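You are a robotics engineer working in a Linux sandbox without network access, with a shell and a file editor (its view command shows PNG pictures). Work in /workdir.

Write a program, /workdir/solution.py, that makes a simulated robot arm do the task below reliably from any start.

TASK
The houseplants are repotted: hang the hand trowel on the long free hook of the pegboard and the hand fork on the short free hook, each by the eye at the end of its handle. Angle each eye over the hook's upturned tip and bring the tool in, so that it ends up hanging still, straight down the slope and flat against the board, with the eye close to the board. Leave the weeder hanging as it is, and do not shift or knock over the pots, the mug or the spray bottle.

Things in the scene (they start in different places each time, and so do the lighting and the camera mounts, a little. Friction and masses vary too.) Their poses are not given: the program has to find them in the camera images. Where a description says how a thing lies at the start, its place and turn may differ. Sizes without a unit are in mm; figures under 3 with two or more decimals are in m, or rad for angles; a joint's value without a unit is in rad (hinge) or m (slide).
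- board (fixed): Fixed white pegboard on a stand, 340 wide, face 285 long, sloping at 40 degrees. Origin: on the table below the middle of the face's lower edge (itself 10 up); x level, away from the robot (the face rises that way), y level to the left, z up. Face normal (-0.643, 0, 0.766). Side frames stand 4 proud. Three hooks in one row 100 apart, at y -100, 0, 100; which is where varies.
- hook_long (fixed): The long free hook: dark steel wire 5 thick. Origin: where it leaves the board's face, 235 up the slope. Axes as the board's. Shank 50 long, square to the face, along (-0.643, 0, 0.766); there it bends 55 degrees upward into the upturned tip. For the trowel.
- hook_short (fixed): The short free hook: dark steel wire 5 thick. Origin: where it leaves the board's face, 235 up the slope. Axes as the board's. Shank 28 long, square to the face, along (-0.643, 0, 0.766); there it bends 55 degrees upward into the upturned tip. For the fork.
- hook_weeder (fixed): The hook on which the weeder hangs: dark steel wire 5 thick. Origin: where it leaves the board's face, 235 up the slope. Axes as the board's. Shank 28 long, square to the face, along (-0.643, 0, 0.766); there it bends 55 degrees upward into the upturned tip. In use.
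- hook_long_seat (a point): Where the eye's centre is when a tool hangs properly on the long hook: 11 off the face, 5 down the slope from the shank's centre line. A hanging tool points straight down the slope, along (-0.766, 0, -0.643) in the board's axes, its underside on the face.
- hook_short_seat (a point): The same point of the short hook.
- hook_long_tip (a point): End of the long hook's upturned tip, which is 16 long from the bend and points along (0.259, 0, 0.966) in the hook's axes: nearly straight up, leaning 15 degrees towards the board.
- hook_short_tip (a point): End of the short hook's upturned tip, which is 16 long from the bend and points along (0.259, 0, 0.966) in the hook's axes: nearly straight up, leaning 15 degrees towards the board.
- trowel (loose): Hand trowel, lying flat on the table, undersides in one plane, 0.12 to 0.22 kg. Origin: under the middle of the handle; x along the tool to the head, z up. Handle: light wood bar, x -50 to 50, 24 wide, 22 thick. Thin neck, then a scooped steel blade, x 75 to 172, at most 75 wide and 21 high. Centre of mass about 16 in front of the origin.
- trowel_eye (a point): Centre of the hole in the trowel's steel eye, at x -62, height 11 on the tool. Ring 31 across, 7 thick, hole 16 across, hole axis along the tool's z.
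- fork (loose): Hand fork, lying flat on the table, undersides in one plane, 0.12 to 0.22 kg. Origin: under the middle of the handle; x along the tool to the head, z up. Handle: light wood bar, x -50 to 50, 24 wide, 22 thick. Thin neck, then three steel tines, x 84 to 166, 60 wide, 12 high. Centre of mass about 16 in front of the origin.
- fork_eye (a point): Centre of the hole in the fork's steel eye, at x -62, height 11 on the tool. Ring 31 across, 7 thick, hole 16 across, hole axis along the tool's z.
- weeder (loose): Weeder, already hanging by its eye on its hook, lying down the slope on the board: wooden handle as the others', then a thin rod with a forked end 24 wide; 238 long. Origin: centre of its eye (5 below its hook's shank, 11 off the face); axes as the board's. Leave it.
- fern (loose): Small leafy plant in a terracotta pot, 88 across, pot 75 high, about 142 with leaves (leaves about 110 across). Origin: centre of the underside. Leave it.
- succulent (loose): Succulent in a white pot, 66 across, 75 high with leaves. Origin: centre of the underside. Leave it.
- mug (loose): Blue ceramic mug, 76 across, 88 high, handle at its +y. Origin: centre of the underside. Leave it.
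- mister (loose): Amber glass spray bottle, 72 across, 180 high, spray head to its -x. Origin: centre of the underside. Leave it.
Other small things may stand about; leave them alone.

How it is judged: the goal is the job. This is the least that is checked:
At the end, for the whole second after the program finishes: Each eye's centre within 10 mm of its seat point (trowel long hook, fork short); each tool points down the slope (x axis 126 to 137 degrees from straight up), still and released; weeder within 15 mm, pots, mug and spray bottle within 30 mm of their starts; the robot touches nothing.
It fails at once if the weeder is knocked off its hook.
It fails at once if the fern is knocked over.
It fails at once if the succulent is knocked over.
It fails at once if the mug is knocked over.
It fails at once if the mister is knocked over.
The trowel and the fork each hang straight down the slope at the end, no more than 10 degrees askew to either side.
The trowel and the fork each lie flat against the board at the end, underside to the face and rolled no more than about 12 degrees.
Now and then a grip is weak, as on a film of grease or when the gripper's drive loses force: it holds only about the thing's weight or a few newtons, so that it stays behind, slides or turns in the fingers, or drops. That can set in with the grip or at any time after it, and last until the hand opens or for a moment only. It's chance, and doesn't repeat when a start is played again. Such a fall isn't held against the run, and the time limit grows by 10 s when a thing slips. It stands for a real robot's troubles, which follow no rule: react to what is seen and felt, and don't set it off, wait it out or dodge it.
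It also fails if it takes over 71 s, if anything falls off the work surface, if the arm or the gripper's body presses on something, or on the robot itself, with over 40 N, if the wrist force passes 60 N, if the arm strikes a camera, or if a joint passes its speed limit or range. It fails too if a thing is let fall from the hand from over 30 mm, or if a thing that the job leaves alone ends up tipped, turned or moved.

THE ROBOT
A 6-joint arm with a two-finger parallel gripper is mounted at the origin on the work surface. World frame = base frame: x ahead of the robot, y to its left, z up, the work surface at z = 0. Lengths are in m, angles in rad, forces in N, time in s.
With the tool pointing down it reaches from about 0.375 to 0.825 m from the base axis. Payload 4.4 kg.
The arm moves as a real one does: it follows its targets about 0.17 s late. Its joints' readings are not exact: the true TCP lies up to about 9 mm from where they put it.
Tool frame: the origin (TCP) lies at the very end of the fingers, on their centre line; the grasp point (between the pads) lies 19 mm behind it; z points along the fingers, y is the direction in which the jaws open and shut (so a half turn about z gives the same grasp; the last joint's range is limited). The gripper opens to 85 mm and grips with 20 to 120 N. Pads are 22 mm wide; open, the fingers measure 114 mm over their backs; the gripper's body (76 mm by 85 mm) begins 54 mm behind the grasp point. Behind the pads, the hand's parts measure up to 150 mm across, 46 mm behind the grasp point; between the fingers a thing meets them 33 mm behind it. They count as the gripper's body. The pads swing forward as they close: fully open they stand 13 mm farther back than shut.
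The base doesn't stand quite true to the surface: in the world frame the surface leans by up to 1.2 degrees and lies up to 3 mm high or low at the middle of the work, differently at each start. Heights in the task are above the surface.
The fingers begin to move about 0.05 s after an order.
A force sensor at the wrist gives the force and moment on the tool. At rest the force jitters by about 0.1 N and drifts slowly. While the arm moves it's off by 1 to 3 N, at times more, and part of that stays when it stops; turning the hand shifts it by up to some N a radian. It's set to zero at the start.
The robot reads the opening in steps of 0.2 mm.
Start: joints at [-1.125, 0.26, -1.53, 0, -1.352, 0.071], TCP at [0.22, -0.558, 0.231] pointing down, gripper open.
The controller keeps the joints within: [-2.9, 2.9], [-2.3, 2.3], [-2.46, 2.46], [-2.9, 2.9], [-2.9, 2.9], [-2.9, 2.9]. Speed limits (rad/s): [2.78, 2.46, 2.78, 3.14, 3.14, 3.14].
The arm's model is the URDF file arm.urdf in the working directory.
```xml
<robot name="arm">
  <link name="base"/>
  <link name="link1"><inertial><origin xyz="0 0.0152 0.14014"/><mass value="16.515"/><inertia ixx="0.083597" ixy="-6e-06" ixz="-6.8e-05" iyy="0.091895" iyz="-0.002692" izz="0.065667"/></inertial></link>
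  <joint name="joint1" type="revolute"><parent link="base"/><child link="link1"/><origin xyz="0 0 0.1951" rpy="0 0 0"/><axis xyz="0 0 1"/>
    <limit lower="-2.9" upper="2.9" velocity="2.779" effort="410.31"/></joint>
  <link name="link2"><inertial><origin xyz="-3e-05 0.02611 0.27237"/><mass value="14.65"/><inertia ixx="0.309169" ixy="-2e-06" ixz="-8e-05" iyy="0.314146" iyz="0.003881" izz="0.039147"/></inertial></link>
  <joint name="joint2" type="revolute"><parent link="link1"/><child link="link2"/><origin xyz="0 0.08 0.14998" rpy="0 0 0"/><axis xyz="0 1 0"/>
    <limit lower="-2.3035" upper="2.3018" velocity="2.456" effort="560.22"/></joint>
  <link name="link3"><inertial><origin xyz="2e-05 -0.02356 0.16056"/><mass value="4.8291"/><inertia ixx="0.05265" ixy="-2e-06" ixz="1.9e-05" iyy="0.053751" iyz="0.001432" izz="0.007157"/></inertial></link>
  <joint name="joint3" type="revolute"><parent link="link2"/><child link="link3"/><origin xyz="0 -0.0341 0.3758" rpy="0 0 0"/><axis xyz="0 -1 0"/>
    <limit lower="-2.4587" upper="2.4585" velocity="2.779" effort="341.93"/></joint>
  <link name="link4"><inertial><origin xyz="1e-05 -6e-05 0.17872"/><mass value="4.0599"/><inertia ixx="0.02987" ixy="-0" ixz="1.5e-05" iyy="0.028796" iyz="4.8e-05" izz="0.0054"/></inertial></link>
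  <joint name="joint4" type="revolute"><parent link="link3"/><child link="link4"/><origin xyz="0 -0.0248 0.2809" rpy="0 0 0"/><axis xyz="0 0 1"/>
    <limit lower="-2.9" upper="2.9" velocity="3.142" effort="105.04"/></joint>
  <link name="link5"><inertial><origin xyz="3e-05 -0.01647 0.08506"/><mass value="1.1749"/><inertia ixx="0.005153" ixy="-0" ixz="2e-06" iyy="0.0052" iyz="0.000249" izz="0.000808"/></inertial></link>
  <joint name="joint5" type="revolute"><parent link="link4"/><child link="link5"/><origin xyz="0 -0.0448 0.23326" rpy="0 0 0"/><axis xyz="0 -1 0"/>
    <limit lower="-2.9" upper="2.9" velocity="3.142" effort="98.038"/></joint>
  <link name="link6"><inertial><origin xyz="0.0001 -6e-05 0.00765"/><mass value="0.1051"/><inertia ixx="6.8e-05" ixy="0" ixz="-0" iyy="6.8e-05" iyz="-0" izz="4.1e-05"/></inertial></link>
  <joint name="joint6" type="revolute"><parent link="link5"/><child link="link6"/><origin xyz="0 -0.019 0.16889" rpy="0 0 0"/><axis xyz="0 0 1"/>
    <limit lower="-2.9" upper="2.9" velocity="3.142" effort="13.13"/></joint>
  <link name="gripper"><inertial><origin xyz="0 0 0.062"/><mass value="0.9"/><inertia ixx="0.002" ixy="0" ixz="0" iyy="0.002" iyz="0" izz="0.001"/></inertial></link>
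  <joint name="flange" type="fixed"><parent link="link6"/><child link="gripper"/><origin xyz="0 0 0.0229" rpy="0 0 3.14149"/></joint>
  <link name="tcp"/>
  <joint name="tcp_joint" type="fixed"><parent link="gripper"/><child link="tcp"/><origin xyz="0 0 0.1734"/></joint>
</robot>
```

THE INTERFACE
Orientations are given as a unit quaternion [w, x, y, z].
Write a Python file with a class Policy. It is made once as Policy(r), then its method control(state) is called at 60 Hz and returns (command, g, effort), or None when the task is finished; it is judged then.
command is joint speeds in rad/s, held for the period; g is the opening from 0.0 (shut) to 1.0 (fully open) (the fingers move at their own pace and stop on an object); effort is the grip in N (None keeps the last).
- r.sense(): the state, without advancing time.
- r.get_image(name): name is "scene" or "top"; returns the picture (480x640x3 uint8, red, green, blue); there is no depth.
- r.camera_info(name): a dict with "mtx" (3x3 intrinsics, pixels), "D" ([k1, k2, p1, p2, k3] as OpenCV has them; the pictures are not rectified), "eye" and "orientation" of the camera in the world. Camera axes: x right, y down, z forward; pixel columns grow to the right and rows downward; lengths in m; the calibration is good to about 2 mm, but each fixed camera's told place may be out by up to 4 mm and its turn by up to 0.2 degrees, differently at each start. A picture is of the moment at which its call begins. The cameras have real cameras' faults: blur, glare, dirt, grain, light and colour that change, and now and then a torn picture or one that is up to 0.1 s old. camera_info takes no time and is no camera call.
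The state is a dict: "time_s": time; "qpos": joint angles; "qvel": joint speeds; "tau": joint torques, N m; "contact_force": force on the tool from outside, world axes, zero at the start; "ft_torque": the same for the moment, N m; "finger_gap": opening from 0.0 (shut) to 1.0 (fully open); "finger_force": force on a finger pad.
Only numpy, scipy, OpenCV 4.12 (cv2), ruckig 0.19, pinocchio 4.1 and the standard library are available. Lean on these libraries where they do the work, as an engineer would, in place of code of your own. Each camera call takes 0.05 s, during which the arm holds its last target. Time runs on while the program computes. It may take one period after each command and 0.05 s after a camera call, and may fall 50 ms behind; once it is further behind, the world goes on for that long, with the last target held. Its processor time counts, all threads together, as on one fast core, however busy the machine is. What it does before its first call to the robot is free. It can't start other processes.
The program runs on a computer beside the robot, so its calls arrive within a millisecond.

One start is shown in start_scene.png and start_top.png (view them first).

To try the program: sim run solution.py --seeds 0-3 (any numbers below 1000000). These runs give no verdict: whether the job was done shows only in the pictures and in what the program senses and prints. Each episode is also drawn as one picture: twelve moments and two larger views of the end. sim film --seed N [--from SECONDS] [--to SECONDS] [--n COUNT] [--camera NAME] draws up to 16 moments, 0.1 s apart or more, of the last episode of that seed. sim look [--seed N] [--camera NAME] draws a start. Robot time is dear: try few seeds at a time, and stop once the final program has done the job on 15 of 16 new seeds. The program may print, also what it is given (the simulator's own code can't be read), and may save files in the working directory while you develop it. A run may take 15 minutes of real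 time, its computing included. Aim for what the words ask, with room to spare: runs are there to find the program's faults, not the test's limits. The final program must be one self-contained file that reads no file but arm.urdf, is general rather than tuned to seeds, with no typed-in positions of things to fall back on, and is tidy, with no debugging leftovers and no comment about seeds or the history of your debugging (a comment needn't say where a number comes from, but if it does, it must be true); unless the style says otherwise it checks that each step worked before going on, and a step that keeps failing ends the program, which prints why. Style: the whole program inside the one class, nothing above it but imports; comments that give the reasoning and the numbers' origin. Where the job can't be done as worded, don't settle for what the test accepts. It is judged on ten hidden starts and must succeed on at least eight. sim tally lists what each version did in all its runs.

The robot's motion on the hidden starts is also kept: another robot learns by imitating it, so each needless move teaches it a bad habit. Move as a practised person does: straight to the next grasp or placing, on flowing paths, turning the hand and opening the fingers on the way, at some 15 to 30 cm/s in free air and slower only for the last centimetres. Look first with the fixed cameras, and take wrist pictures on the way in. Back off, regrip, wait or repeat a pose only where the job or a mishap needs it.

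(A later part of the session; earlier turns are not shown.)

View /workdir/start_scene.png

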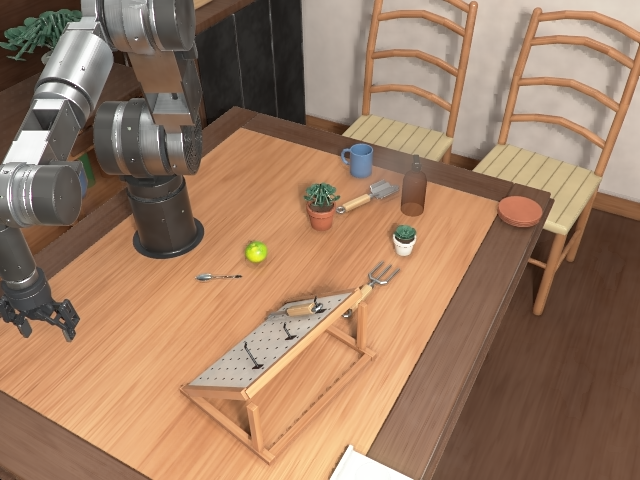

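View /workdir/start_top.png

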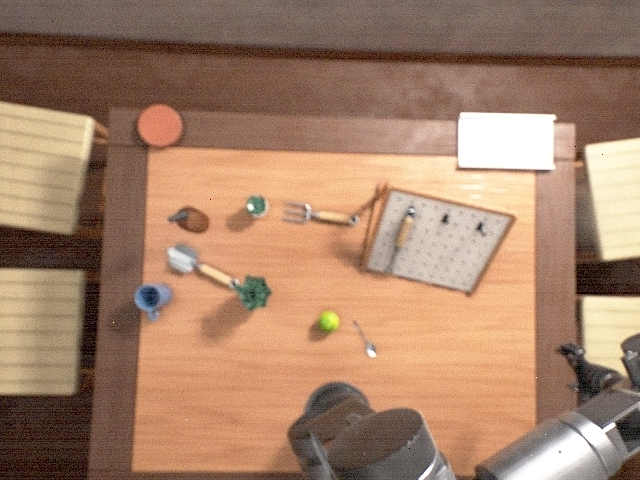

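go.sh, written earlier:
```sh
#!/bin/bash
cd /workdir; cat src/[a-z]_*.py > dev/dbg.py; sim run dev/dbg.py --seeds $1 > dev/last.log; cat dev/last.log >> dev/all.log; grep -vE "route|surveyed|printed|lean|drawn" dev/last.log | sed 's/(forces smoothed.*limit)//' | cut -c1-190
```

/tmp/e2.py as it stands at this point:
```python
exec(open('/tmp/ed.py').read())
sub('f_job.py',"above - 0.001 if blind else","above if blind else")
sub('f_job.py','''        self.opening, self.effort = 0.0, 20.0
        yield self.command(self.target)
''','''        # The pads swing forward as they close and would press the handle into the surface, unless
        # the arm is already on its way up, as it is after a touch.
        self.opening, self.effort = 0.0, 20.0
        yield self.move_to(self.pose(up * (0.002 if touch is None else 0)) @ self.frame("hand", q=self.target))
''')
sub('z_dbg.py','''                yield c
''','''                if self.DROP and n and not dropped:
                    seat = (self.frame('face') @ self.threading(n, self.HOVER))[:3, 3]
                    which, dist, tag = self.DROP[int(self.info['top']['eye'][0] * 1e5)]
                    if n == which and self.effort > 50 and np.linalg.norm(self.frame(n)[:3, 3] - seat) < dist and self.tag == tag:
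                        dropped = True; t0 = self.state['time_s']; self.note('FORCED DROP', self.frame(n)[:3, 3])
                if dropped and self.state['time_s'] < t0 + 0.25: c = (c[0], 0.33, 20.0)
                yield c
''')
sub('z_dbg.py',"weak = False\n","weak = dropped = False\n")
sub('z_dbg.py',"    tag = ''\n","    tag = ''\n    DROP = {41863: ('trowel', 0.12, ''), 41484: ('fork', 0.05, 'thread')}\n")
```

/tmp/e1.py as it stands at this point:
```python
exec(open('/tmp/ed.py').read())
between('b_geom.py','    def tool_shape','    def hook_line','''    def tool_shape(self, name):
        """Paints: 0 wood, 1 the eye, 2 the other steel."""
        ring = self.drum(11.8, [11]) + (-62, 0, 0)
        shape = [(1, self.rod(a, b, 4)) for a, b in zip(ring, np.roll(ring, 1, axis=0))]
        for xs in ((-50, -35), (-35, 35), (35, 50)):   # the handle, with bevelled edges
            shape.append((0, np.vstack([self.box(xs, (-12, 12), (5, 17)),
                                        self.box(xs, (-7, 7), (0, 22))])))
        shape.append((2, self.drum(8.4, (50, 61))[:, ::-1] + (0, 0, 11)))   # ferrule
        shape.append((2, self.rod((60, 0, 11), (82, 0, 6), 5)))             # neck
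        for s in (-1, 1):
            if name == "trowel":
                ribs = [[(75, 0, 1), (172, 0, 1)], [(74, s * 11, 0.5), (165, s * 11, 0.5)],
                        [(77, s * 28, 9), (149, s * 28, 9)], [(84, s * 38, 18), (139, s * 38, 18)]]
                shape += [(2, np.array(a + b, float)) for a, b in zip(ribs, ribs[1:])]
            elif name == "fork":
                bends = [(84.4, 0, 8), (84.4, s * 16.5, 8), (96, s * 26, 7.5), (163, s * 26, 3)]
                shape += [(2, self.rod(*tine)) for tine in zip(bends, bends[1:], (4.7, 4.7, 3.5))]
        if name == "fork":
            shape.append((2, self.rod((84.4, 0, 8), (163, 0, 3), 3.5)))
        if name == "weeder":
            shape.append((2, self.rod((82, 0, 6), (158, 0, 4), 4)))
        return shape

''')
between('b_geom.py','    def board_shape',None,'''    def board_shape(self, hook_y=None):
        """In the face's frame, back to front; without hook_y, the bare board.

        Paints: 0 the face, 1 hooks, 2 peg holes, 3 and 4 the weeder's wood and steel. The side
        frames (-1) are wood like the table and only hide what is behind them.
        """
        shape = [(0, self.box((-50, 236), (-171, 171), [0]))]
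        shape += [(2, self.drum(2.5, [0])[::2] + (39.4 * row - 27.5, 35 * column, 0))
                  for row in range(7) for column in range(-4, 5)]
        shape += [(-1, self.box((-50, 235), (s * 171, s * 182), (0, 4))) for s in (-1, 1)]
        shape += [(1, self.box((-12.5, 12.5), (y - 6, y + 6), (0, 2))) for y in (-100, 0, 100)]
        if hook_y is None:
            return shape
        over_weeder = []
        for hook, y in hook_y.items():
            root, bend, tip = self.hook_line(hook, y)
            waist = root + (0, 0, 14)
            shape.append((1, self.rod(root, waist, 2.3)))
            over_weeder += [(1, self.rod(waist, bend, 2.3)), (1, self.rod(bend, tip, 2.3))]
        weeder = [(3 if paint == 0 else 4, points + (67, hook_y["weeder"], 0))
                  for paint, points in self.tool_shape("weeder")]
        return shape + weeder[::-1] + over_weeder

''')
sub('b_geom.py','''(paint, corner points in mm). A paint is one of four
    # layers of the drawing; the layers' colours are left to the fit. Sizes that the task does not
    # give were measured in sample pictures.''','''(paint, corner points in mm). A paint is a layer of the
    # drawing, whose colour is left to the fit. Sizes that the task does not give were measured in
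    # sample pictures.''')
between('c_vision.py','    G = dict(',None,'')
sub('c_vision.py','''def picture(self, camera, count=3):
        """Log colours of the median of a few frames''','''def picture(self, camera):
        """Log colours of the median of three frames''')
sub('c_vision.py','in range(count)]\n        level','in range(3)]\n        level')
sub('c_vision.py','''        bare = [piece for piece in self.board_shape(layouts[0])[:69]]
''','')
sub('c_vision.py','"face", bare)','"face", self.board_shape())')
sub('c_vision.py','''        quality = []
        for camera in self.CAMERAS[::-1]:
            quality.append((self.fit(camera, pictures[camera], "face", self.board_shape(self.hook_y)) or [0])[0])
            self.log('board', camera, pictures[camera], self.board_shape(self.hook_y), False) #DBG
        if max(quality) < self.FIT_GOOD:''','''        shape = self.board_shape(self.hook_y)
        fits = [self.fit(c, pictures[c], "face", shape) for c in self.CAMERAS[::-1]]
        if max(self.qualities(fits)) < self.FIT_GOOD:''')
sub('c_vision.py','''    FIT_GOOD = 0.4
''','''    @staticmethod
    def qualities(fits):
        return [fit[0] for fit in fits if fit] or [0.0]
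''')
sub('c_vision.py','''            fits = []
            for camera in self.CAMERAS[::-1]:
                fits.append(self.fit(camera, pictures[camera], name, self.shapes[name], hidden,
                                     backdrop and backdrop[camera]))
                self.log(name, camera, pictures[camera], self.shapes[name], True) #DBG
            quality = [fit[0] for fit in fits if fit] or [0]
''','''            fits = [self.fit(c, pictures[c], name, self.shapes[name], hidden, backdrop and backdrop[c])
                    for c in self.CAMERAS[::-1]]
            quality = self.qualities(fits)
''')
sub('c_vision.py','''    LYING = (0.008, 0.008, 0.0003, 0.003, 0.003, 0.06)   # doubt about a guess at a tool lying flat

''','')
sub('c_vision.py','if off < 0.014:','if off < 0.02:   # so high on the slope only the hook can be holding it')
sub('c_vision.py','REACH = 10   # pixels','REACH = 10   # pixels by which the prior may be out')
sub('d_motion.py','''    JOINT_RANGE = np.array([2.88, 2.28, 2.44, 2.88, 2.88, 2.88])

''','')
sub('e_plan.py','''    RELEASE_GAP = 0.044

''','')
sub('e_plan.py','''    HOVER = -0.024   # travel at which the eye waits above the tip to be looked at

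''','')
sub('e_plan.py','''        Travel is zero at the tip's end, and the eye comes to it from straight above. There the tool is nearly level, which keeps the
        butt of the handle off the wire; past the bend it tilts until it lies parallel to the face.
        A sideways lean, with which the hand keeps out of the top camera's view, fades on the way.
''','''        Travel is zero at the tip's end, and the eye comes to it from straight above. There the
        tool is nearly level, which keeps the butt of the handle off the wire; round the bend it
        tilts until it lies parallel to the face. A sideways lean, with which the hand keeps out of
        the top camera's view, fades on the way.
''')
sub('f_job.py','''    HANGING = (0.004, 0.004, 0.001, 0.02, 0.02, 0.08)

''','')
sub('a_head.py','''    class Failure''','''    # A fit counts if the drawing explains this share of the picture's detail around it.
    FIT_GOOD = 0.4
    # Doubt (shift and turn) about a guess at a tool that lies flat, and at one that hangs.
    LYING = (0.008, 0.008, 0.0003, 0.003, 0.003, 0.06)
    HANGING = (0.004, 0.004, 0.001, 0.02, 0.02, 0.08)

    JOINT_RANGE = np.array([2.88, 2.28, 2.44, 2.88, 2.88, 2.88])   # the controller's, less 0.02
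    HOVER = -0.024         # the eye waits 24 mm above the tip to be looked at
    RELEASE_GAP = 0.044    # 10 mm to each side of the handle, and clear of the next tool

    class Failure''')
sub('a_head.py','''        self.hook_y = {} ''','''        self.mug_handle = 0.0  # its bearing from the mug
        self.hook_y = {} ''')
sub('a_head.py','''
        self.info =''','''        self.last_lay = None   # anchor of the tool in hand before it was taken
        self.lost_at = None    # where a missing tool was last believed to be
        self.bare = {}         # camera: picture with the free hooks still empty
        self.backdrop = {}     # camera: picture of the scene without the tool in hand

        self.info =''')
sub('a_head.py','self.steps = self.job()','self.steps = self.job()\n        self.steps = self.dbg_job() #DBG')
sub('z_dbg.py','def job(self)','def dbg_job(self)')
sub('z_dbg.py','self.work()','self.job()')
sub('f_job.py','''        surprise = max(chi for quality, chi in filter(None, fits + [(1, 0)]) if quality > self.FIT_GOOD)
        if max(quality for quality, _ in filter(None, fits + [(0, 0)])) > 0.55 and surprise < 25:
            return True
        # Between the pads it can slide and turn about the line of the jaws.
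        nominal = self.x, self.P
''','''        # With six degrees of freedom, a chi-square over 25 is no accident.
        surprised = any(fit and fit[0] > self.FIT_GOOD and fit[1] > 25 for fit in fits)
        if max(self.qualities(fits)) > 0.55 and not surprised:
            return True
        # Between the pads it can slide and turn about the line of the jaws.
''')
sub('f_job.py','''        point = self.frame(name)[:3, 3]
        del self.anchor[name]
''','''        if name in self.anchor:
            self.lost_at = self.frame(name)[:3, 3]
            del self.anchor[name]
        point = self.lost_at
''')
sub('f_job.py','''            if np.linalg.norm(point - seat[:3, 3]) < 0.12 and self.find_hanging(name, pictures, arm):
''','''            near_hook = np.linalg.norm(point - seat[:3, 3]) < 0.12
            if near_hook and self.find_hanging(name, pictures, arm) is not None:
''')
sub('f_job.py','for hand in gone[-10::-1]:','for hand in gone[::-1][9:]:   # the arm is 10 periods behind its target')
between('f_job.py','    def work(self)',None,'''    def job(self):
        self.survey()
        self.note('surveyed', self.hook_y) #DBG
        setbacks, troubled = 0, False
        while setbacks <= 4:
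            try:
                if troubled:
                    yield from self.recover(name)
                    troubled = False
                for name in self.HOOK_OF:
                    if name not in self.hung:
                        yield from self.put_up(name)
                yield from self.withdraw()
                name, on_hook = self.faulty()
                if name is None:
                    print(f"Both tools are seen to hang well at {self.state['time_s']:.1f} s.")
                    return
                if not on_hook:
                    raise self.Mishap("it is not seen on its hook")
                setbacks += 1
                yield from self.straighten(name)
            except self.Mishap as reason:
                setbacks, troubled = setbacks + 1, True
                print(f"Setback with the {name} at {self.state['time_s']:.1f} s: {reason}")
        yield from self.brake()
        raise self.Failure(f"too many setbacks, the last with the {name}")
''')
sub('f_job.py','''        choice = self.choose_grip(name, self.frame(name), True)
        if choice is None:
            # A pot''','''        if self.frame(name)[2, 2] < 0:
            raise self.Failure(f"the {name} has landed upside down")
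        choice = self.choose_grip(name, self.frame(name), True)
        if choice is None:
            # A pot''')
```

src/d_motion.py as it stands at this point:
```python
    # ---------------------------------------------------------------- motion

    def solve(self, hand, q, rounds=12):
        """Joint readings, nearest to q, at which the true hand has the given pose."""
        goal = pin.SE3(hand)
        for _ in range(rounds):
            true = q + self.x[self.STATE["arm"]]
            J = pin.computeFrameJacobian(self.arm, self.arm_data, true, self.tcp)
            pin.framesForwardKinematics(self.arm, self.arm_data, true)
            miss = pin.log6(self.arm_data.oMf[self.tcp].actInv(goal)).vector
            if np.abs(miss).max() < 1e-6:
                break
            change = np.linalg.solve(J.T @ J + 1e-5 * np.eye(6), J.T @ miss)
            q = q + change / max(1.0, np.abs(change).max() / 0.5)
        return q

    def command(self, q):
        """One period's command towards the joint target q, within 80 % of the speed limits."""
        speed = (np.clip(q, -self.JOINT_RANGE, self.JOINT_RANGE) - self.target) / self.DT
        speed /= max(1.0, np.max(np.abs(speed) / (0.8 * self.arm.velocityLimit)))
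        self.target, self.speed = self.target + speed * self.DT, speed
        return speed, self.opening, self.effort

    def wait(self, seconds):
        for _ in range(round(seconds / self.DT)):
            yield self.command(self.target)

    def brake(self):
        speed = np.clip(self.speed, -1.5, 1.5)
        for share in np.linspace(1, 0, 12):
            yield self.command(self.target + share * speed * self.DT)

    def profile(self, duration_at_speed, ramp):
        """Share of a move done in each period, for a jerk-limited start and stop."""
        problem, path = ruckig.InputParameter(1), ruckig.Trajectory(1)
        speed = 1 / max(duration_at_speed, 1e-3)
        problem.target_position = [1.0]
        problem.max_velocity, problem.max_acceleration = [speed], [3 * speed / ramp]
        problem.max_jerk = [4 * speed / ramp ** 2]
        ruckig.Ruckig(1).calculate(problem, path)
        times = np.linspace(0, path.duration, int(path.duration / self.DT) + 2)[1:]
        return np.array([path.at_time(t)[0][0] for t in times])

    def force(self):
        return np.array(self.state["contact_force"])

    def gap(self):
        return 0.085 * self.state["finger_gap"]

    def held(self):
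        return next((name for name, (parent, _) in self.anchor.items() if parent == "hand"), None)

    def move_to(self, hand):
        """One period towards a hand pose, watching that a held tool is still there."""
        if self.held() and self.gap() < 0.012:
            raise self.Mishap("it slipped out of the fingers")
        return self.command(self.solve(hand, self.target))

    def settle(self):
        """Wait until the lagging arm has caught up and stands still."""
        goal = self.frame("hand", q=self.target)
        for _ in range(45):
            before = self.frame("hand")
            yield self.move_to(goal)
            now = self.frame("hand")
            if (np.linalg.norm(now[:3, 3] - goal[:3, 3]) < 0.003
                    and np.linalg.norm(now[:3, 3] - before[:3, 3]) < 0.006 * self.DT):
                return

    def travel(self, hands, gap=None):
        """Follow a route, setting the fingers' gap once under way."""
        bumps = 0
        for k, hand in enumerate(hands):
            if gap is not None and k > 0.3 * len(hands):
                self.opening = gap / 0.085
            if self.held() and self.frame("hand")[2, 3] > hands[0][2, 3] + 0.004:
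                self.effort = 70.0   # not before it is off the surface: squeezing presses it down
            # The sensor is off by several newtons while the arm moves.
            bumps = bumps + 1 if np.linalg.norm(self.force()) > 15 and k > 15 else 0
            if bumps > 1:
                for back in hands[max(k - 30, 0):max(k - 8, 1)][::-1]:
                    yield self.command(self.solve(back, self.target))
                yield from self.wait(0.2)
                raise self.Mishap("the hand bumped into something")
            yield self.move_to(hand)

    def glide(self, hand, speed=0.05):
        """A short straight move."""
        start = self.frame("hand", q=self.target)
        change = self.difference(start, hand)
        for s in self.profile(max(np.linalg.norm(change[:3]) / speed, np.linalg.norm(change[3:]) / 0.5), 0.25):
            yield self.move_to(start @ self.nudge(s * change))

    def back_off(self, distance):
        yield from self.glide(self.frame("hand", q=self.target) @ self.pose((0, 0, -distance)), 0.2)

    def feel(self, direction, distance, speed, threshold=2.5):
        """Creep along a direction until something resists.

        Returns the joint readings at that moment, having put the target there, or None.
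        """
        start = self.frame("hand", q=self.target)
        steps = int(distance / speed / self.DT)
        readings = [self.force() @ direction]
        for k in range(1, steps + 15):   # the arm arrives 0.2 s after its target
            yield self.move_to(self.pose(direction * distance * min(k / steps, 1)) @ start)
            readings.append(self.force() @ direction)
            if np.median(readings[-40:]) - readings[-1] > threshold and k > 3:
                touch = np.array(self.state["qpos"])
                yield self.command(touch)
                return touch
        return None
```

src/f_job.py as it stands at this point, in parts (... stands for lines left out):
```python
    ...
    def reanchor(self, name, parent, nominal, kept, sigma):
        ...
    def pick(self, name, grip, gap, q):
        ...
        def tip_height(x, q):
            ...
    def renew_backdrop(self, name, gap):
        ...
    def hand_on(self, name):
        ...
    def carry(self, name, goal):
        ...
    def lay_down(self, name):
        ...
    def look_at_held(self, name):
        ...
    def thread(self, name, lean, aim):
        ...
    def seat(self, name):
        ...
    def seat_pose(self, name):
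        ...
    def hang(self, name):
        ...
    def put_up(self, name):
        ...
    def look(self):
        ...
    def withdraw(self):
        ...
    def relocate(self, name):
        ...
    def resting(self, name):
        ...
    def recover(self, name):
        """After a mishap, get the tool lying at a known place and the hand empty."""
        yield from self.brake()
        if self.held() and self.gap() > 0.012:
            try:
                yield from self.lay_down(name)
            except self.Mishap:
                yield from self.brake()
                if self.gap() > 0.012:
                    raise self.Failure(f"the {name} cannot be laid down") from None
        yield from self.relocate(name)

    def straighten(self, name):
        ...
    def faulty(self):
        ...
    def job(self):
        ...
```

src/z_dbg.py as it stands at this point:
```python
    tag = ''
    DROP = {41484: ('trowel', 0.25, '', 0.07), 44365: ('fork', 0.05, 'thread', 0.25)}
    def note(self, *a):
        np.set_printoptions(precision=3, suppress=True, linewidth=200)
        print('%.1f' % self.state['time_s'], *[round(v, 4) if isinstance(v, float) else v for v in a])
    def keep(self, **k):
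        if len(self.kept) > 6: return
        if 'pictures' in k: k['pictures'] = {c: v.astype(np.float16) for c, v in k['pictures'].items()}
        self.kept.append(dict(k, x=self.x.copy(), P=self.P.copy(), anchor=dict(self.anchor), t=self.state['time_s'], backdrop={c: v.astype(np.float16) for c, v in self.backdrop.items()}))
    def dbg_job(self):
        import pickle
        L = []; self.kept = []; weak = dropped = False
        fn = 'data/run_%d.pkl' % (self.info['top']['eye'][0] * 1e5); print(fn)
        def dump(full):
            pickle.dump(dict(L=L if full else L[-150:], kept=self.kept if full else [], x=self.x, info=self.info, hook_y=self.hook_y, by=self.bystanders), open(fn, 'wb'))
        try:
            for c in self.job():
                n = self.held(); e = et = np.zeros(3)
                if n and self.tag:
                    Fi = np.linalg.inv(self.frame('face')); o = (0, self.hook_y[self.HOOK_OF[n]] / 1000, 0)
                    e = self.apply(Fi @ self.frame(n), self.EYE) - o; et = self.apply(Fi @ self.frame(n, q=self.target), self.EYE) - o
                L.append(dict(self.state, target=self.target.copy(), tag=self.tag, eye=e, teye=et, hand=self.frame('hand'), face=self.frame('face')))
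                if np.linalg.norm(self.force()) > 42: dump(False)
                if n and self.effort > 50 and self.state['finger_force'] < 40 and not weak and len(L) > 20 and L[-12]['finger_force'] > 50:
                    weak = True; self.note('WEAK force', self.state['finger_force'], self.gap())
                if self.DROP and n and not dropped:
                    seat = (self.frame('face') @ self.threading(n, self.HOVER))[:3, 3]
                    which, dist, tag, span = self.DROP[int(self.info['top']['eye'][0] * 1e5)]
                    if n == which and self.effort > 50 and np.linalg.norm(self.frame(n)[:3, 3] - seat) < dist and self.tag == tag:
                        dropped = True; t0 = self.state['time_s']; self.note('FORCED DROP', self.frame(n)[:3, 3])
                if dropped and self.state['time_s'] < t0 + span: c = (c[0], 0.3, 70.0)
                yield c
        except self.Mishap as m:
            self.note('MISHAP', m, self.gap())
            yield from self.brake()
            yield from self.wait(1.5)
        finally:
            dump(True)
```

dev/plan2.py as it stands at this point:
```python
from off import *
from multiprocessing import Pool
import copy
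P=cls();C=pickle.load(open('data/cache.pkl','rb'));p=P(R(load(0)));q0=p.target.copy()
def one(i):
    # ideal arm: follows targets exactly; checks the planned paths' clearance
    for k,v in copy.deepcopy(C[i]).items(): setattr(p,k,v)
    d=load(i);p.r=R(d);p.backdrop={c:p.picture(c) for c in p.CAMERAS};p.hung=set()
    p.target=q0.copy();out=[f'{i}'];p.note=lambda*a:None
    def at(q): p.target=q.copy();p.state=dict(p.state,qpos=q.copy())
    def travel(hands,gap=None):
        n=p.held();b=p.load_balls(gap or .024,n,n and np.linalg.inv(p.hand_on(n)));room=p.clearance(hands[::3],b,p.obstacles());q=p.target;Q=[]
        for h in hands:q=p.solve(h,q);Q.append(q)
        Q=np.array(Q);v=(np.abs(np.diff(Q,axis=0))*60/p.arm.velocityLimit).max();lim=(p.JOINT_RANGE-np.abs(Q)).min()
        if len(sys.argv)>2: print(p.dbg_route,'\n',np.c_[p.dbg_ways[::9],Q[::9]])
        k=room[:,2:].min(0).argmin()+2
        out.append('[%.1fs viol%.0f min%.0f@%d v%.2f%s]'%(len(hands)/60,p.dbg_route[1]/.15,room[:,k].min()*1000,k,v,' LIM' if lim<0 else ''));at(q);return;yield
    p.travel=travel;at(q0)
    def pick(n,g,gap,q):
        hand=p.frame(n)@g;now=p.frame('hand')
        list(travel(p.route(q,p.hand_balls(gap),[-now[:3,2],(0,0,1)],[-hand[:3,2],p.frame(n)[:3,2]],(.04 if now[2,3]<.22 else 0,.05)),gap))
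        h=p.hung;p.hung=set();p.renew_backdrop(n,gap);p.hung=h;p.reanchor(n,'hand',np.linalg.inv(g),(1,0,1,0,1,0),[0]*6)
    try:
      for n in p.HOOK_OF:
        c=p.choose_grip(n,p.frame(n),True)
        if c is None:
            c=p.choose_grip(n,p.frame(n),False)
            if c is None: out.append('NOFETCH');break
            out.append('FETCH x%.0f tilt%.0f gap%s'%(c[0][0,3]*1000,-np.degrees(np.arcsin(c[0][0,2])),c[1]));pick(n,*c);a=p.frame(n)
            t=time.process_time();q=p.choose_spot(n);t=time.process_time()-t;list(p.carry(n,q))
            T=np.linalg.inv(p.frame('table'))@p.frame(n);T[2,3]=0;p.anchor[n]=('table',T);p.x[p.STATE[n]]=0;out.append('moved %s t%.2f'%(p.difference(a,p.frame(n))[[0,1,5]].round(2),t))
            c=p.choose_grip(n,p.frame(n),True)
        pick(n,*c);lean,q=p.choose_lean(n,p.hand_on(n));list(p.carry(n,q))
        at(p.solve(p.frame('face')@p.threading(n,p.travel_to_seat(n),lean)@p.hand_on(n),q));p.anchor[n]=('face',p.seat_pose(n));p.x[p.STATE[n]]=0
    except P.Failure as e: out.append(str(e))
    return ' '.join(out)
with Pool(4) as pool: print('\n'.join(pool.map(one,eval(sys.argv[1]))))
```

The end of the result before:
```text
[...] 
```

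```bash
cd /workdir; export OMP_NUM_THREADS=1 OPENBLAS_NUM_THREADS=1; cat > /tmp/e6.py <<'EOF'
exec(open('/tmp/ed.py').read())
sub('d_motion.py','''    def held(self):''','''    def empty(self):
        """Whether the fingers have shut on nothing; even a tool's neck is 10 mm thick."""
        return self.gap() < 0.005

    def held(self):''')
sub('d_motion.py','self.held() and self.gap() < 0.012','self.held() and self.empty()')
sub('f_job.py','self.held() and self.gap() > 0.012','self.held() and not self.empty()')
sub('f_job.py','if self.gap() > 0.012:','if not self.empty():')
sub('z_dbg.py',"DROP = {41484: ('trowel', 0.25, '', 0.07), 44365: ('fork', 0.05, 'thread', 0.25)}","DROP = {}")
EOF
python3 /tmp/e6.py; sed -i 's/(.04 if now\[2,3\]<.22 else 0,.05)/(.04,.05)/' dev/plan2.py; python3 dev/plan2.py "range(64)" | cut -c1-230
cat > dev/build.sh <<'EOF'
#!/bin/bash
cd /workdir; cat src/[a-f]_*.py | grep -v '#DBG' | sed -e :a -e '/^\n*$/{$d;N;ba' -e '}' > solution.py; python3 -c "import ast;ast.parse(open('solution.py').read())"; wc -l solution.py; awk 'length>105{print FNR": "length": "$0}' solution.py
EOF
chmod +x dev/build.sh; dev/build.sh
```

```text
0 [3.6s viol0 min18@15 v0.22] [2.6s viol0 min9@4 v0.47] [2.7s viol0 min18@17 v0.26] [3.7s viol0 min9@5 v0.37]
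1 [3.9s viol0 min9@11 v0.28] [2.7s viol0 min9@4 v0.27] [3.8s viol4 min14@4 v0.24] [4.0s viol0 min9@5 v0.23]
2 [4.5s viol0 min18@16 v0.24] [3.9s viol0 min9@4 v0.35] [2.9s viol1 min18@18 v0.50] [2.8s viol0 min9@5 v0.49]
3 [4.3s viol0 min18@16 v0.28] [3.3s viol6 min8@8 v0.35] [2.0s viol2 min9@16 v0.25] [2.8s viol1 min9@5 v0.28]
4 [3.8s viol0 min18@15 v0.24] [2.1s viol0 min9@4 v0.25] [3.3s viol0 min18@17 v0.27] [3.4s viol0 min9@5 v0.36]
5 [3.2s viol0 min18@15 v0.30] [2.5s viol0 min9@4 v0.46] [3.5s viol0 min18@17 v0.26] [3.1s viol0 min9@5 v0.44]
6 [3.7s viol0 min18@15 v0.23] [2.5s viol0 min9@4 v0.48] FETCH x22 tilt-0 gap0.064 [3.4s viol4 min18@17 v0.28] [1.2s viol4 min25@13 v0.12] moved [ 0.02 -0.01 -0.  ] t0.04 [1.4s viol0 min18@17 v0.15] [3.9s viol3 min9@5 v0.31]
7 FETCH x35 tilt8 gap0.064 [4.7s viol0 min18@16 v0.27] [1.1s viol0 min27@14 v0.17] moved [0.02 0.03 0.  ] t0.04 [1.6s viol2 min18@16 v0.20] [3.5s viol0 min9@4 v0.29] [2.4s viol0 min18@18 v0.39] [2.3s viol0 min9@5 v0.49]
8 [3.6s viol1 min18@16 v0.29] [2.9s viol0 min9@4 v0.43] [3.4s viol1 min14@4 v0.22] [3.5s viol0 min9@5 v0.28]
9 [4.6s viol8 min18@16 v0.27] [3.1s viol0 min9@4 v0.28] [3.1s viol4 min18@18 v0.49] [3.5s viol0 min9@5 v0.49]
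10 [4.8s viol1 min18@16 v0.29] [3.8s viol0 min9@4 v0.21] [2.6s viol0 min18@4 v0.52] [3.0s viol0 min9@5 v0.37]
11 [3.9s viol1 min14@10 v0.26] [3.2s viol0 min9@4 v0.24] [4.1s viol2 min14@4 v0.29] [3.2s viol0 min9@5 v0.22]
12 [4.3s viol1 min18@10 v0.29] [2.8s viol10 min9@4 v0.37] [3.4s viol1 min14@4 v0.50] [3.4s viol0 min9@5 v0.39]
13 [4.0s viol0 min18@16 v0.24] [2.8s viol9 min-0@8 v0.43] [2.2s viol1 min18@18 v0.34] [2.8s viol0 min9@5 v0.23]
14 FETCH x16 tilt-0 gap0.064 [4.7s viol0 min18@16 v0.26] [1.4s viol1 min29@14 v0.28] moved [ 0.    0.01 -0.4 ] t0.12 [3.3s viol0 min18@16 v0.47] [3.6s viol0 min9@4 v0.43] [2.4s viol1 min18@18 v0.35] [3.7s viol25 min-2@8 v0.27]
15 [4.6s viol0 min18@16 v0.24] [3.5s viol0 min9@4 v0.23] [2.3s viol1 min18@18 v0.23] [2.0s viol0 min9@5 v0.25]
16 [4.7s viol1 min18@16 v0.26] [3.5s viol0 min9@4 v0.34] [2.3s viol1 min18@18 v0.48] [2.7s viol0 min9@5 v0.26]
17 [3.9s viol0 min10@11 v0.24] [2.5s viol0 min9@4 v0.27] [3.2s viol1 min18@18 v0.26] [3.8s viol0 min9@5 v0.26]
18 FETCH x-29 tilt-32 gap0.064 [4.3s viol4 min8@9 v0.34] [2.9s viol4 min11@11 v0.19] moved [ 0.17 -0.25 -0.  ] t0.11 [1.9s viol0 min18@16 v0.35] [3.4s viol0 min9@4 v0.29] [3.2s viol5 min18@18 v0.27] [3.6s viol0 min9@5 v0.24]
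19 [3.7s viol1 min18@15 v0.24] [2.3s viol3 min9@4 v0.27] [3.5s viol1 min14@4 v0.25] [3.6s viol0 min9@5 v0.25]
20 FETCH x37 tilt48 gap0.064 [4.8s viol2 min13@16 v0.30] [1.2s viol0 min36@10 v0.12] moved [ 0.02 -0.05 -0.  ] t0.05 [3.0s viol4 min18@15 v0.34] [3.1s viol0 min9@4 v0.27] [2.4s viol3 min18@17 v0.42] [3.0s viol0 min9@5 v0.28]
21 [3.5s viol0 min18@16 v0.21] [2.7s viol0 min9@4 v0.25] [3.6s viol0 min18@18 v0.25] [3.3s viol0 min9@5 v0.32]
22 [4.6s viol0 min18@16 v0.26] [3.7s viol0 min9@4 v0.27] [2.7s viol1 min18@18 v0.51] [2.7s viol2 min9@5 v0.47]
23 FETCH x37 tilt48 gap0.064 [4.1s viol2 min13@17 v0.26] [1.2s viol1 min22@11 v0.13] moved [-0.02  0.07 -0.  ] t0.03 [2.4s viol4 min18@16 v0.23] [3.7s viol9 min9@4 v0.24] [2.9s viol0 min18@18 v0.30] [2.1s viol0 min9@5 v0.47]
24 [4.5s viol1 min18@16 v0.26] [3.8s viol1 min9@4 v0.23] [2.8s viol1 min18@18 v0.53] [2.5s viol0 min9@5 v0.49]
25 [3.7s viol4 min18@16 v0.25] [3.0s viol0 min9@4 v0.24] [4.3s viol1 min18@18 v0.36] [3.4s viol0 min9@5 v0.34]
26 [3.8s viol0 min18@16 v0.37] [3.5s viol0 min9@4 v0.48] [2.9s viol6 min18@18 v0.38] [3.7s viol4 min9@5 v0.34]
27 [4.3s viol0 min18@16 v0.25] [3.2s viol0 min9@4 v0.34] [3.1s viol1 min18@18 v0.28] [4.0s viol8 min4@8 v0.31]
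28 FETCH x16 tilt-0 gap0.064 [3.8s viol0 min18@16 v0.24] [1.4s viol0 min23@11 v0.30] moved [ 0.    0.01 -0.4 ] t0.16 [3.3s viol0 min18@16 v0.48] [3.1s viol1 min9@4 v0.42] [3.5s viol1 min18@18 v0.46] [2.9s viol0 min9@5 v0.42]
29 [3.9s viol0 min18@16 v0.34] [3.0s viol0 min9@4 v0.44] [4.1s viol0 min18@18 v0.30] [3.9s viol3 min9@5 v0.24]
30 FETCH x15 tilt16 gap0.064 [4.5s viol0 min18@16 v0.26] [1.4s viol0 min24@10 v0.22] moved [ 0.04  0.03 -0.4 ] t0.04 [1.8s viol0 min18@16 v0.29] [3.3s viol0 min9@4 v0.50] [2.8s viol0 min18@18 v0.42] [2.5s viol0 min9@5 v0.27]
31 [3.6s viol0 min18@16 v0.23] [2.8s viol0 min9@4 v0.25] [3.9s viol1 min18@18 v0.30] [3.9s viol2 min9@5 v0.26]
32 [4.2s viol0 min18@16 v0.24] [3.0s viol15 min2@8 v0.24] [2.6s viol0 min18@18 v0.31] [3.2s viol0 min9@5 v0.27]
33 [4.4s viol2 min18@16 v0.26] [3.9s viol1 min9@4 v0.40] [4.0s viol0 min18@18 v0.44] [2.7s viol0 min9@5 v0.27]
34 [3.3s viol0 min18@16 v0.26] [2.4s viol8 min-1@8 v0.52] [3.7s viol0 min18@18 v0.32] [3.9s viol0 min9@5 v0.30]
35 [4.4s viol0 min18@16 v0.26] [3.1s viol26 min-6@8 v0.37] [2.9s viol0 min18@18 v0.42] [3.2s viol0 min9@5 v0.27]
36 [4.5s viol0 min18@16 v0.25] [3.6s viol0 min9@4 v0.31] [2.7s viol1 min18@18 v0.21] [3.5s viol0 min9@5 v0.52]
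37 [3.8s viol0 min18@15 v0.21] [2.4s viol0 min9@4 v0.46] [3.2s viol0 min18@17 v0.34] [2.9s viol0 min9@5 v0.28]
38 [3.9s viol0 min18@15 v0.26] [2.6s viol19 min-9@8 v0.42] [3.3s viol1 min18@17 v0.57] [3.6s viol0 min9@5 v0.33]
39 [4.5s viol0 min18@16 v0.32] [3.5s viol0 min9@4 v0.40] [3.0s viol0 min18@18 v0.26] [2.6s viol5 min9@5 v0.25]
40 [4.4s viol0 min18@16 v0.25] [3.0s viol1 min9@4 v0.23] [3.3s viol2 min18@18 v0.48] [3.5s viol0 min9@5 v0.48 LIM]
41 [3.7s viol0 min18@16 v0.26] [2.4s viol0 min9@4 v0.42] [3.7s viol0 min18@18 v0.54] [3.5s viol0 min9@5 v0.42]
42 [4.3s viol1 min18@15 v0.26] [3.6s viol0 min9@4 v0.24] [3.0s viol0 min18@17 v0.28] [2.4s viol10 min-1@8 v0.25]
43 [3.6s viol0 min18@16 v0.30] [2.5s viol0 min9@4 v0.48] [3.8s viol0 min18@18 v0.31] [3.7s viol0 min9@5 v0.39]
44 [3.6s viol0 min18@16 v0.24] [3.2s viol1 min9@4 v0.32] [4.1s viol0 min18@18 v0.37] [3.3s viol0 min9@5 v0.41]
45 [3.6s viol2 min14@10 v0.27] [2.4s viol7 min2@8 v0.45] FETCH x16 tilt-0 gap0.064 [3.4s viol1 min18@18 v0.28] [1.4s viol0 min2@12 v0.28] moved [-0.01  0.01  0.4 ] t0.12 [3.2s viol0 min18@18 v0.46] [3.8s viol0 min9@5 v0.39]
46 [3.8s viol0 min18@16 v0.22] [2.3s viol0 min9@4 v0.25] [3.3s viol2 min18@18 v0.31] [3.8s viol19 min9@5 v0.49]
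47 [3.6s viol1 min18@16 v0.24] [1.9s viol0 min9@4 v0.56] [2.5s viol0 min18@18 v0.37] [3.1s viol0 min9@5 v0.27]
48 [4.0s viol2 min18@16 v0.31] [3.1s viol9 min9@4 v0.36] [3.3s viol0 min18@18 v0.29] [3.7s viol0 min9@5 v0.43]
49 [4.4s viol0 min18@16 v0.25] [3.5s viol0 min9@4 v0.28] [2.9s viol1 min18@18 v0.32] [2.6s viol12 min9@5 v0.23]
50 [4.3s viol0 min18@16 v0.32] [3.5s viol0 min9@4 v0.46] [3.0s viol0 min18@18 v0.27] [3.2s viol17 min5@8 v0.25]
51 [4.2s viol0 min18@15 v0.26] [3.4s viol0 min9@4 v0.22] [2.8s viol1 min13@15 v0.41] [2.4s viol39 min9@5 v0.27]
52 [4.2s viol0 min18@16 v0.26] [3.2s viol0 min9@4 v0.30] [2.3s viol0 min18@18 v0.55] [3.1s viol0 min9@5 v0.24]
53 [3.9s viol3 min18@15 v0.25] [2.4s viol0 min9@4 v0.20] [2.9s viol0 min18@17 v0.53] [3.0s viol0 min9@5 v0.32]
54 [4.5s viol0 min18@16 v0.25] [2.9s viol0 min9@4 v0.45] [2.1s viol0 min18@18 v0.41] [2.0s viol0 min9@5 v0.46]
55 [3.9s viol1 min18@16 v0.25] [3.0s viol0 min9@4 v0.49] [3.7s viol1 min18@18 v0.29] [3.4s viol0 min9@5 v0.47]
56 [2.8s viol0 min18@16 v0.41] [2.5s viol0 min9@4 v0.50] [3.0s viol0 min18@18 v0.26] [3.5s viol1 min9@5 v0.28]
57 [3.7s viol4 min18@16 v0.25] [2.0s viol0 min9@4 v0.33] [2.7s viol1 min18@18 v0.32] [2.9s viol0 min9@5 v0.26]
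58 [3.6s viol0 min18@16 v0.25] [3.0s viol0 min9@4 v0.27] [4.6s viol1 min18@18 v0.32] [3.6s viol0 min9@5 v0.26]
59 [4.4s viol1 min18@16 v0.26] [3.1s viol0 min9@4 v0.20] [2.3s viol0 min18@18 v0.35] [2.7s viol0 min9@5 v0.49]
60 [3.0s viol0 min18@16 v0.37] [2.7s viol0 min9@4 v0.51] [3.9s viol0 min18@18 v0.25] [3.4s viol0 min9@5 v0.49]
61 [3.6s viol1 min18@16 v0.25] [2.0s viol0 min-2@2 v0.26] [2.6s viol1 min16@10 v0.48] [2.8s viol2 min9@5 v0.36]
62 [3.7s viol0 min18@15 v0.23] [2.1s viol28 min-1@8 v0.22] [3.4s viol0 min18@17 v0.45] [4.1s viol0 min9@5 v0.33]
63 [3.7s viol1 min18@16 v0.23] [2.7s viol5 min9@4 v0.35] [2.5s viol0 min18@4 v0.37] [2.3s viol0 min9@5 v0.48]
1520 solution.py
506: 108:         paints = cv2.GaussianBlur(self.draw(camera, shape, T, window, False), (0, 0), self.BLUR[camera] / 2)
634: 106:             return np.where((x > -0.012) & (x < 0.22) & (abs(y) < 0.18), 0.01 + x * np.tan(self.SLOPE), 0)
665: 106:             (-95, 10), (-62, 30), (-25, 27), (15, 27), (55, 27), (100, 54), (145, 54), (190, 15))]) / 1000
667: 127:         lit = changed(self.resting_poses(cells), body[3:6]) + changed(self.resting_poses(cells + (0, 0, np.pi / 2)), body[3:6])
669: 110:         poses = self.resting_poses(np.vstack([cells + (0, 0, a) for a in np.radians(np.arange(0, 360, 7.5))]))
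696: 109:         neighbours = [1000 * self.apply(face, self.box((-10, 130), (other - 14, other + 14), (0, 22)) / 1000)
816: 111:         for s in self.profile(max(np.linalg.norm(change[:3]) / speed, np.linalg.norm(change[3:]) / 0.5), 0.25):
890: 114:             tiers = [(37, 0, 35), (44, 35, 75), (radius, 80, height)] if name == "fern" else [(radius, 0, height)]
900: 107:         return [(np.linalg.inv(T @ self.pose(np.mean(sides, 1) / 1000)), np.ptp(sides, 1) / 2000, r / 1000)
931: 110:         return q if arrived and np.all(np.abs(q) < self.JOINT_RANGE - spare) and q[4] < -0.2 - spare else None
1000: 108:             room = self.clearance(poses, self.hand_balls(gap), obstacles[2:]).reshape(len(hands), -1).min(1)
1031: 112:         places = self.box(np.arange(-0.4, 0.41, 0.025), np.arange(-0.4, 0.41, 0.025), (0, -0.4, 0.4, -0.8, 0.8))
1038: 108:             spots = np.array([table @ self.pose((x, y, 0), a) @ np.linalg.inv(middle) for x, y, a in batch])
1042: 108:                           & (self.clearance(spots @ held, self.hand_balls(0.054), obstacles).min(1) > 0.012)
1043: 107:                           & (self.clearance(spots @ self.grip(0.016, -0.14, False), self.hand_balls(0.064),
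1068: 106:         around = (point * (1, 1, 0) + np.vstack([self.drum(r, [0.02]) for r in (0.08, 0.16, 0.24)]))[None]
1076: 122:                 hidden = sum(weight * self.sample(c, np.float32(self.cover(c, hulls, (0, 0, 640, 480), 0)), around).mean()
1151: 118:             ways[:, :3] += np.hstack([veer, veer, s[0]]) / (veer[-1, 0] or 1, veer[-1, 0] or 1, 1) * out - s[2] * into
1226: 111:         yield self.move_to(self.pose(up * (0.002 if touch is None else 0)) @ self.frame("hand", q=self.target))
1263: 110:             poses = [self.pose(d * length) @ hand for d in ways_out for length in np.arange(0.02, 0.15, 0.02)]
1278: 106:         self.reanchor(name, "table", flat, (1, 1, 0, 0, 0, 1), (0.002, 0.002, 0.0003, 0.003, 0.003, 0.02))
1295: 115:         guesses = [("hand", pads @ self.pose(pitch=turn) @ np.linalg.inv(pads) @ np.linalg.inv(self.hand_on(name)),
1449: 110:             if self.best_fit(name, [(*self.last_lay, self.LYING)], pictures, arm + self.scenery(), None, 0.6):
1454: 116:                     if not self.best_fit(other, [(*self.resting(other), self.LYING)], pictures, hidden, None, 0.55):
```

```bash
cd /workdir; export OMP_NUM_THREADS=1 OPENBLAS_NUM_THREADS=1; sed "s/        k=room\[:,2:\].min(0).argmin()+2/        k=room[:,2:].min(0).argmin()+2\n        if n and (p.dbg_route[1]>2 or lim<0): print(i,n,p.dbg_route[0],'lim',p.JOINT_RANGE-np.abs(Q).max(0),[(j,np.round(room[:26:2,j]*1000).astype(int).tolist()) for j in range(1,room.shape[1]) if room[:30,j].min()<.015])/" dev/plan2.py > dev/plan3.py; python3 dev/plan3.py "(14,35,38,40,46,51,62)" | grep -v viol
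```

```bash
cd /workdir; dev/go.sh 20,35,38,51; grep drawn dev/last.log
```

```text
14 fork [array([ 0.168, -0.097,  0.188]), array([0.  , 0.  , 0.26])] lim [2.284 1.56  0.743 2.678 1.247 1.68 ] [(8, [-2, -2, 2, 18, 36, 57, 80, 103, 127, 153, 182, 216, 253]), (9, [20, 19, 11, 12, 27, 44, 61, 80, 101, 124, 151, 184, 219])]
38 trowel [array([0.068, 0.118, 0.132]), array([0.  , 0.  , 0.02])] lim [2.345 1.932 0.465 2.561 1.4   2.013] [(8, [-9, -9, -3, 15, 35, 58, 81, 101, 118, 133, 142, 147, 153]), (9, [15, 14, 6, 8, 25, 42, 59, 76, 89, 99, 105, 107, 112])]
46 fork [array([-0.   , -0.038,  0.186]), array([0.  , 0.  , 0.07])] lim [2.165 1.638 0.599 2.68  1.538 0.297] [(12, [14, 14, 16, 20, 24, 28, 39, 60, 86, 119, 153, 184, 221])]
35 trowel [array([-0.068,  0.118,  0.132]), array([0.  , 0.  , 0.02])] lim [2.133 1.714 0.821 2.56  1.406 1.553] [(8, [-6, -6, -1, 15, 35, 54, 74, 92, 108, 123, 133, 137, 144]), (9, [15, 14, 6, 8, 25, 41, 54, 67, 78, 88, 95, 97, 103])]
51 fork [array([-0.102, -0.059,  0.243]), array([0.  , 0.  , 0.02])] lim [2.4   1.856 0.516 2.606 1.485 2.35 ] [(1, [3, 3, 2, 8, 16, 25, 29, 23, 22, 30, 45, 60, 74]), (8, [11, 11, 12, 17, 30, 50, 71, 93, 116, 141, 169, 199, 230]), (9, [22, 21, 13, 10, 15, 22, 36, 56, 78, 103, 132, 163, 195]), (10, [65, 63, 53, 35, 16, 10, 16, 23, 31, 50, 77, 109, 142])]
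40 fork [array([ 0.046, -0.027,  0.265]), array([0.  , 0.  , 0.02])] lim [ 2.482  1.68   0.4    2.548  1.12  -0.044] []
62 trowel [array([ 0.033, -0.057,  0.135]), array([0.  , 0.  , 0.02])] lim [2.56  1.714 0.808 2.553 1.399 2.658] [(8, [-1, -1, 3, 15, 35, 58, 83, 111, 137, 156, 172, 188, 204]), (9, [15, 13, 4, 7, 18, 30, 50, 76, 101, 120, 136, 152, 168]), (10, [60, 58, 48, 30, 14, 17, 29, 42, 56, 70, 84, 99, 114])]
```

```text
seed 20: ran (40.48 s, 2.58 s of it while the program computed)
  peaks : {'wrist_N': 14.2, 'joint_speed': 0.43}
    data/run_43377.pkl
    0.0 trowel fetch grip [0.037 0.    0.013] -0.7431 (0.064, array([ 1.258,  0.566, -2.036, -0.784, -1.193, -0.514]))
    8.8 touch -0.0022 [ 0.001 -0.009 -0.012]
    9.4 gap 0.0233 21.8638 [-0.102  0.373  2.541]
    12.3 trowel grip [0.017 0.    0.008] 0.2756 (0.064, array([ 0.539,  0.446, -1.806,  0.242, -1.074,  0.829]))
    16.4 gap 0.0235 20.9494 [-0.733 -0.317 10.419]
    20.1 look [0.89  4.396 0.9   5.296] [0.038 4.324 0.231] inhand [  1.202   0.286  -2.919 -22.537  -6.553 -11.896] arm [-4.645 -7.389  5.458 -1.451 -1.635  0.485]
    23.6 waited 0.05
    24.3 tug [ 5.318  0.2   15.185]
    24.5 fork grip [0.017 0.    0.008] 0.2756 (0.064, array([ 0.003,  0.757, -1.33 ,  0.212, -1.245,  0.783]))
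    28.9 touch 0.002 [-0.    -0.01  -0.013]
    29.5 gap 0.0235 20.4978 [ 0.177 -0.46   0.266]
    33.0 look [0.828 7.331 0.9   8.42 ] [-3.262  2.098 -0.037] inhand [-3.402  1.021 -1.018 -2.515 19.22   9.731] arm [-3.699 -4.45   6.159 -1.723 -1.508 -0.437]
    36.6 waited 0.2167
    37.2 tug [ 3.595  0.17  15.387]
    38.9 hanging trowel [-1.405 -3.525 -0.907] 0.5555 [0.86, 0.81]
    38.9 hanging fork [ 1.569 -1.54  -0.519] -1.2192 [0.88, 0.85]
    Both tools are seen to hang well at 38.9 s.
seed 35: ran (36.8 s, 2.77 s of it while the program computed)
  peaks : {'wrist_N': 26.4, 'joint_speed': 0.44}
    data/run_44761.pkl
    0.0 trowel grip [0.016 0.    0.004] 0.0 (0.064, array([ 0.592,  0.565, -1.617,  0.011, -0.964, -1.329]))
    8.5 touch -0.0009 [-0.001  0.001  0.011]
    9.1 gap 0.0235 20.9152 [0.238 0.246 1.144]
    Setback with the trowel at 9.8 s: it slipped out of the fingers
    10.6 stayed [-0.002 -0.008  0.     0.    -0.    -0.004] [0.9, 0.91]
    10.6 trowel grip [0.016 0.    0.004] 0.0 (0.064, array([ 0.599,  0.551, -1.641,  0.011, -0.956, -1.318]))
    13.3 gap 0.0235 20.6721 [1.18  0.538 4.99 ]
    17.0 look [0.767 3.382 0.764 3.976] [-1.925 -0.676  0.845] inhand [ 0.294  0.006 -1.919  8.104 -6.615 -9.54 ] arm [-1.373 -6.546  6.098 -1.004 -0.069  0.673]
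    20.4 waited 0.0
    21.3 tug [ 6.116  0.634 15.663]
    21.5 fork grip [0.017 0.    0.006] 0.1392 (0.064, array([ 0.797,  0.526, -1.686, -0.05 , -1.064, -0.359]))
    25.7 gap 0.0235 20.6387 [0.133 0.265 8.768]
    29.5 look [0.798 2.016 0.901 4.017] [-1.758  1.608  0.948] inhand [ 0.561  0.408 -2.196 14.513  2.952  7.452] arm [-1.916 -6.376  7.027 -1.74   1.043  0.272]
    32.9 waited 0.0
    33.5 tug [ 3.404  0.133 15.586]
    35.2 hanging trowel [-1.473  0.124 -0.819] -0.6767 [0.87, 0.73]
    35.2 hanging fork [ 0.519 -0.799  0.11 ] -1.5279 [0.88, 0.84]
    Both tools are seen to hang well at 35.2 s.
seed 38: ran (32.02 s, 2.17 s of it while the program computed)
  peaks : {'wrist_N': 31.78, 'joint_speed': 0.57}
    data/run_40997.pkl
    0.0 trowel grip [0.009 0.    0.004] 0.0 (0.064, array([ 0.448,  0.322, -1.976, -0.017, -0.844, -0.871]))
    7.5 touch 0.0017 [-0.002 -0.014 -0.009]
    8.1 gap 0.0235 20.6339 [1.794 0.612 7.359]
    11.2 look [0.844 4.138 0.794 8.104] [ 2.659 -1.904  3.886] inhand [  3.729   0.083   0.282  -5.418 -14.988 -12.215] arm [ 0.186 -5.677  5.244  1.208 -0.187  0.997]
    14.7 waited 0.0
    15.7 tug [ 4.303  1.786 16.276]
    15.9 fork grip [0.017 0.    0.008] 0.2756 (0.064, array([ 0.857,  0.311, -2.068, -0.4  , -0.63 , -1.948]))
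    20.5 gap 0.0233 21.5642 [0.782 1.661 5.731]
    24.7 look [0.857 5.593 0.887 3.541] [-2.974  2.311 -0.813] inhand [ -2.918   0.424  -3.597 -10.807   7.987   3.175] arm [-1.722 -5.873  7.283  0.248  1.05   0.637]
    28.1 waited 0.05
    28.7 tug [ 3.078  0.132 15.688]
    30.4 hanging trowel [-2.11  -3.889  0.047] 1.6912 [0.85, 0.66]
    30.4 hanging fork [ 0.506 -2.934 -0.395] -0.6336 [0.74, 0.81]
    Both tools are seen to hang well at 30.4 s.
seed 51: ran (31.83 s, 2.37 s of it while the program computed)
  peaks : {'wrist_N': 30.68, 'joint_speed': 0.4}
    data/run_44039.pkl
    0.0 trowel grip [0.016 0.    0.004] 0.0 (0.064, array([ 0.537,  0.493, -1.738, -0.009, -0.923,  0.581]))
    8.3 touch -0.0011 [-0.001 -0.004 -0.007]
    8.9 gap 0.0235 21.107 [0.66  0.659 5.021]
    12.9 look [0.827 2.35  0.746 1.915] [ 0.893 -1.312 -1.579] inhand [  1.431  -0.228  -1.457   9.4   -29.722  -1.539] arm [-0.64  -7.221  4.628 -0.828 -0.593  0.062]
    16.4 waited 0.0
    17.3 tug [ 5.406  0.754 17.021]
    17.5 fork grip [0.016 0.    0.004] 0.0 (0.054, array([ 0.139,  0.425, -1.831, -0.009, -0.894,  0.218]))
    21.5 gap 0.0235 21.1094 [ 1.616  0.666 10.422]
    24.5 look [0.929 0.692 0.721 3.578] [-1.067  2.097  1.545] inhand [ 0.208  0.32  -0.657  6.062 -0.346 -9.435] arm [-1.585 -7.186  4.83  -0.093 -0.934  0.628]
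    27.9 waited 0.0
    28.5 tug [ 3.103  0.58  16.33 ]
    30.2 hanging trowel [ 0.548 -2.896 -1.335] 0.3352 [0.62, 0.65]
    30.2 hanging fork [ 0.231 -2.343 -0.023] -0.1771 [0.7, 0.81]
    Both tools are seen to hang well at 30.2 s.
4 run
seed 20 drawn, picture: /workdir/pics/film_112_20.png
seed 35 drawn, picture: /workdir/pics/film_112_35.png
seed 38 drawn, picture: /workdir/pics/film_112_38.png
seed 51 drawn, picture: /workdir/pics/film_112_51.png
```

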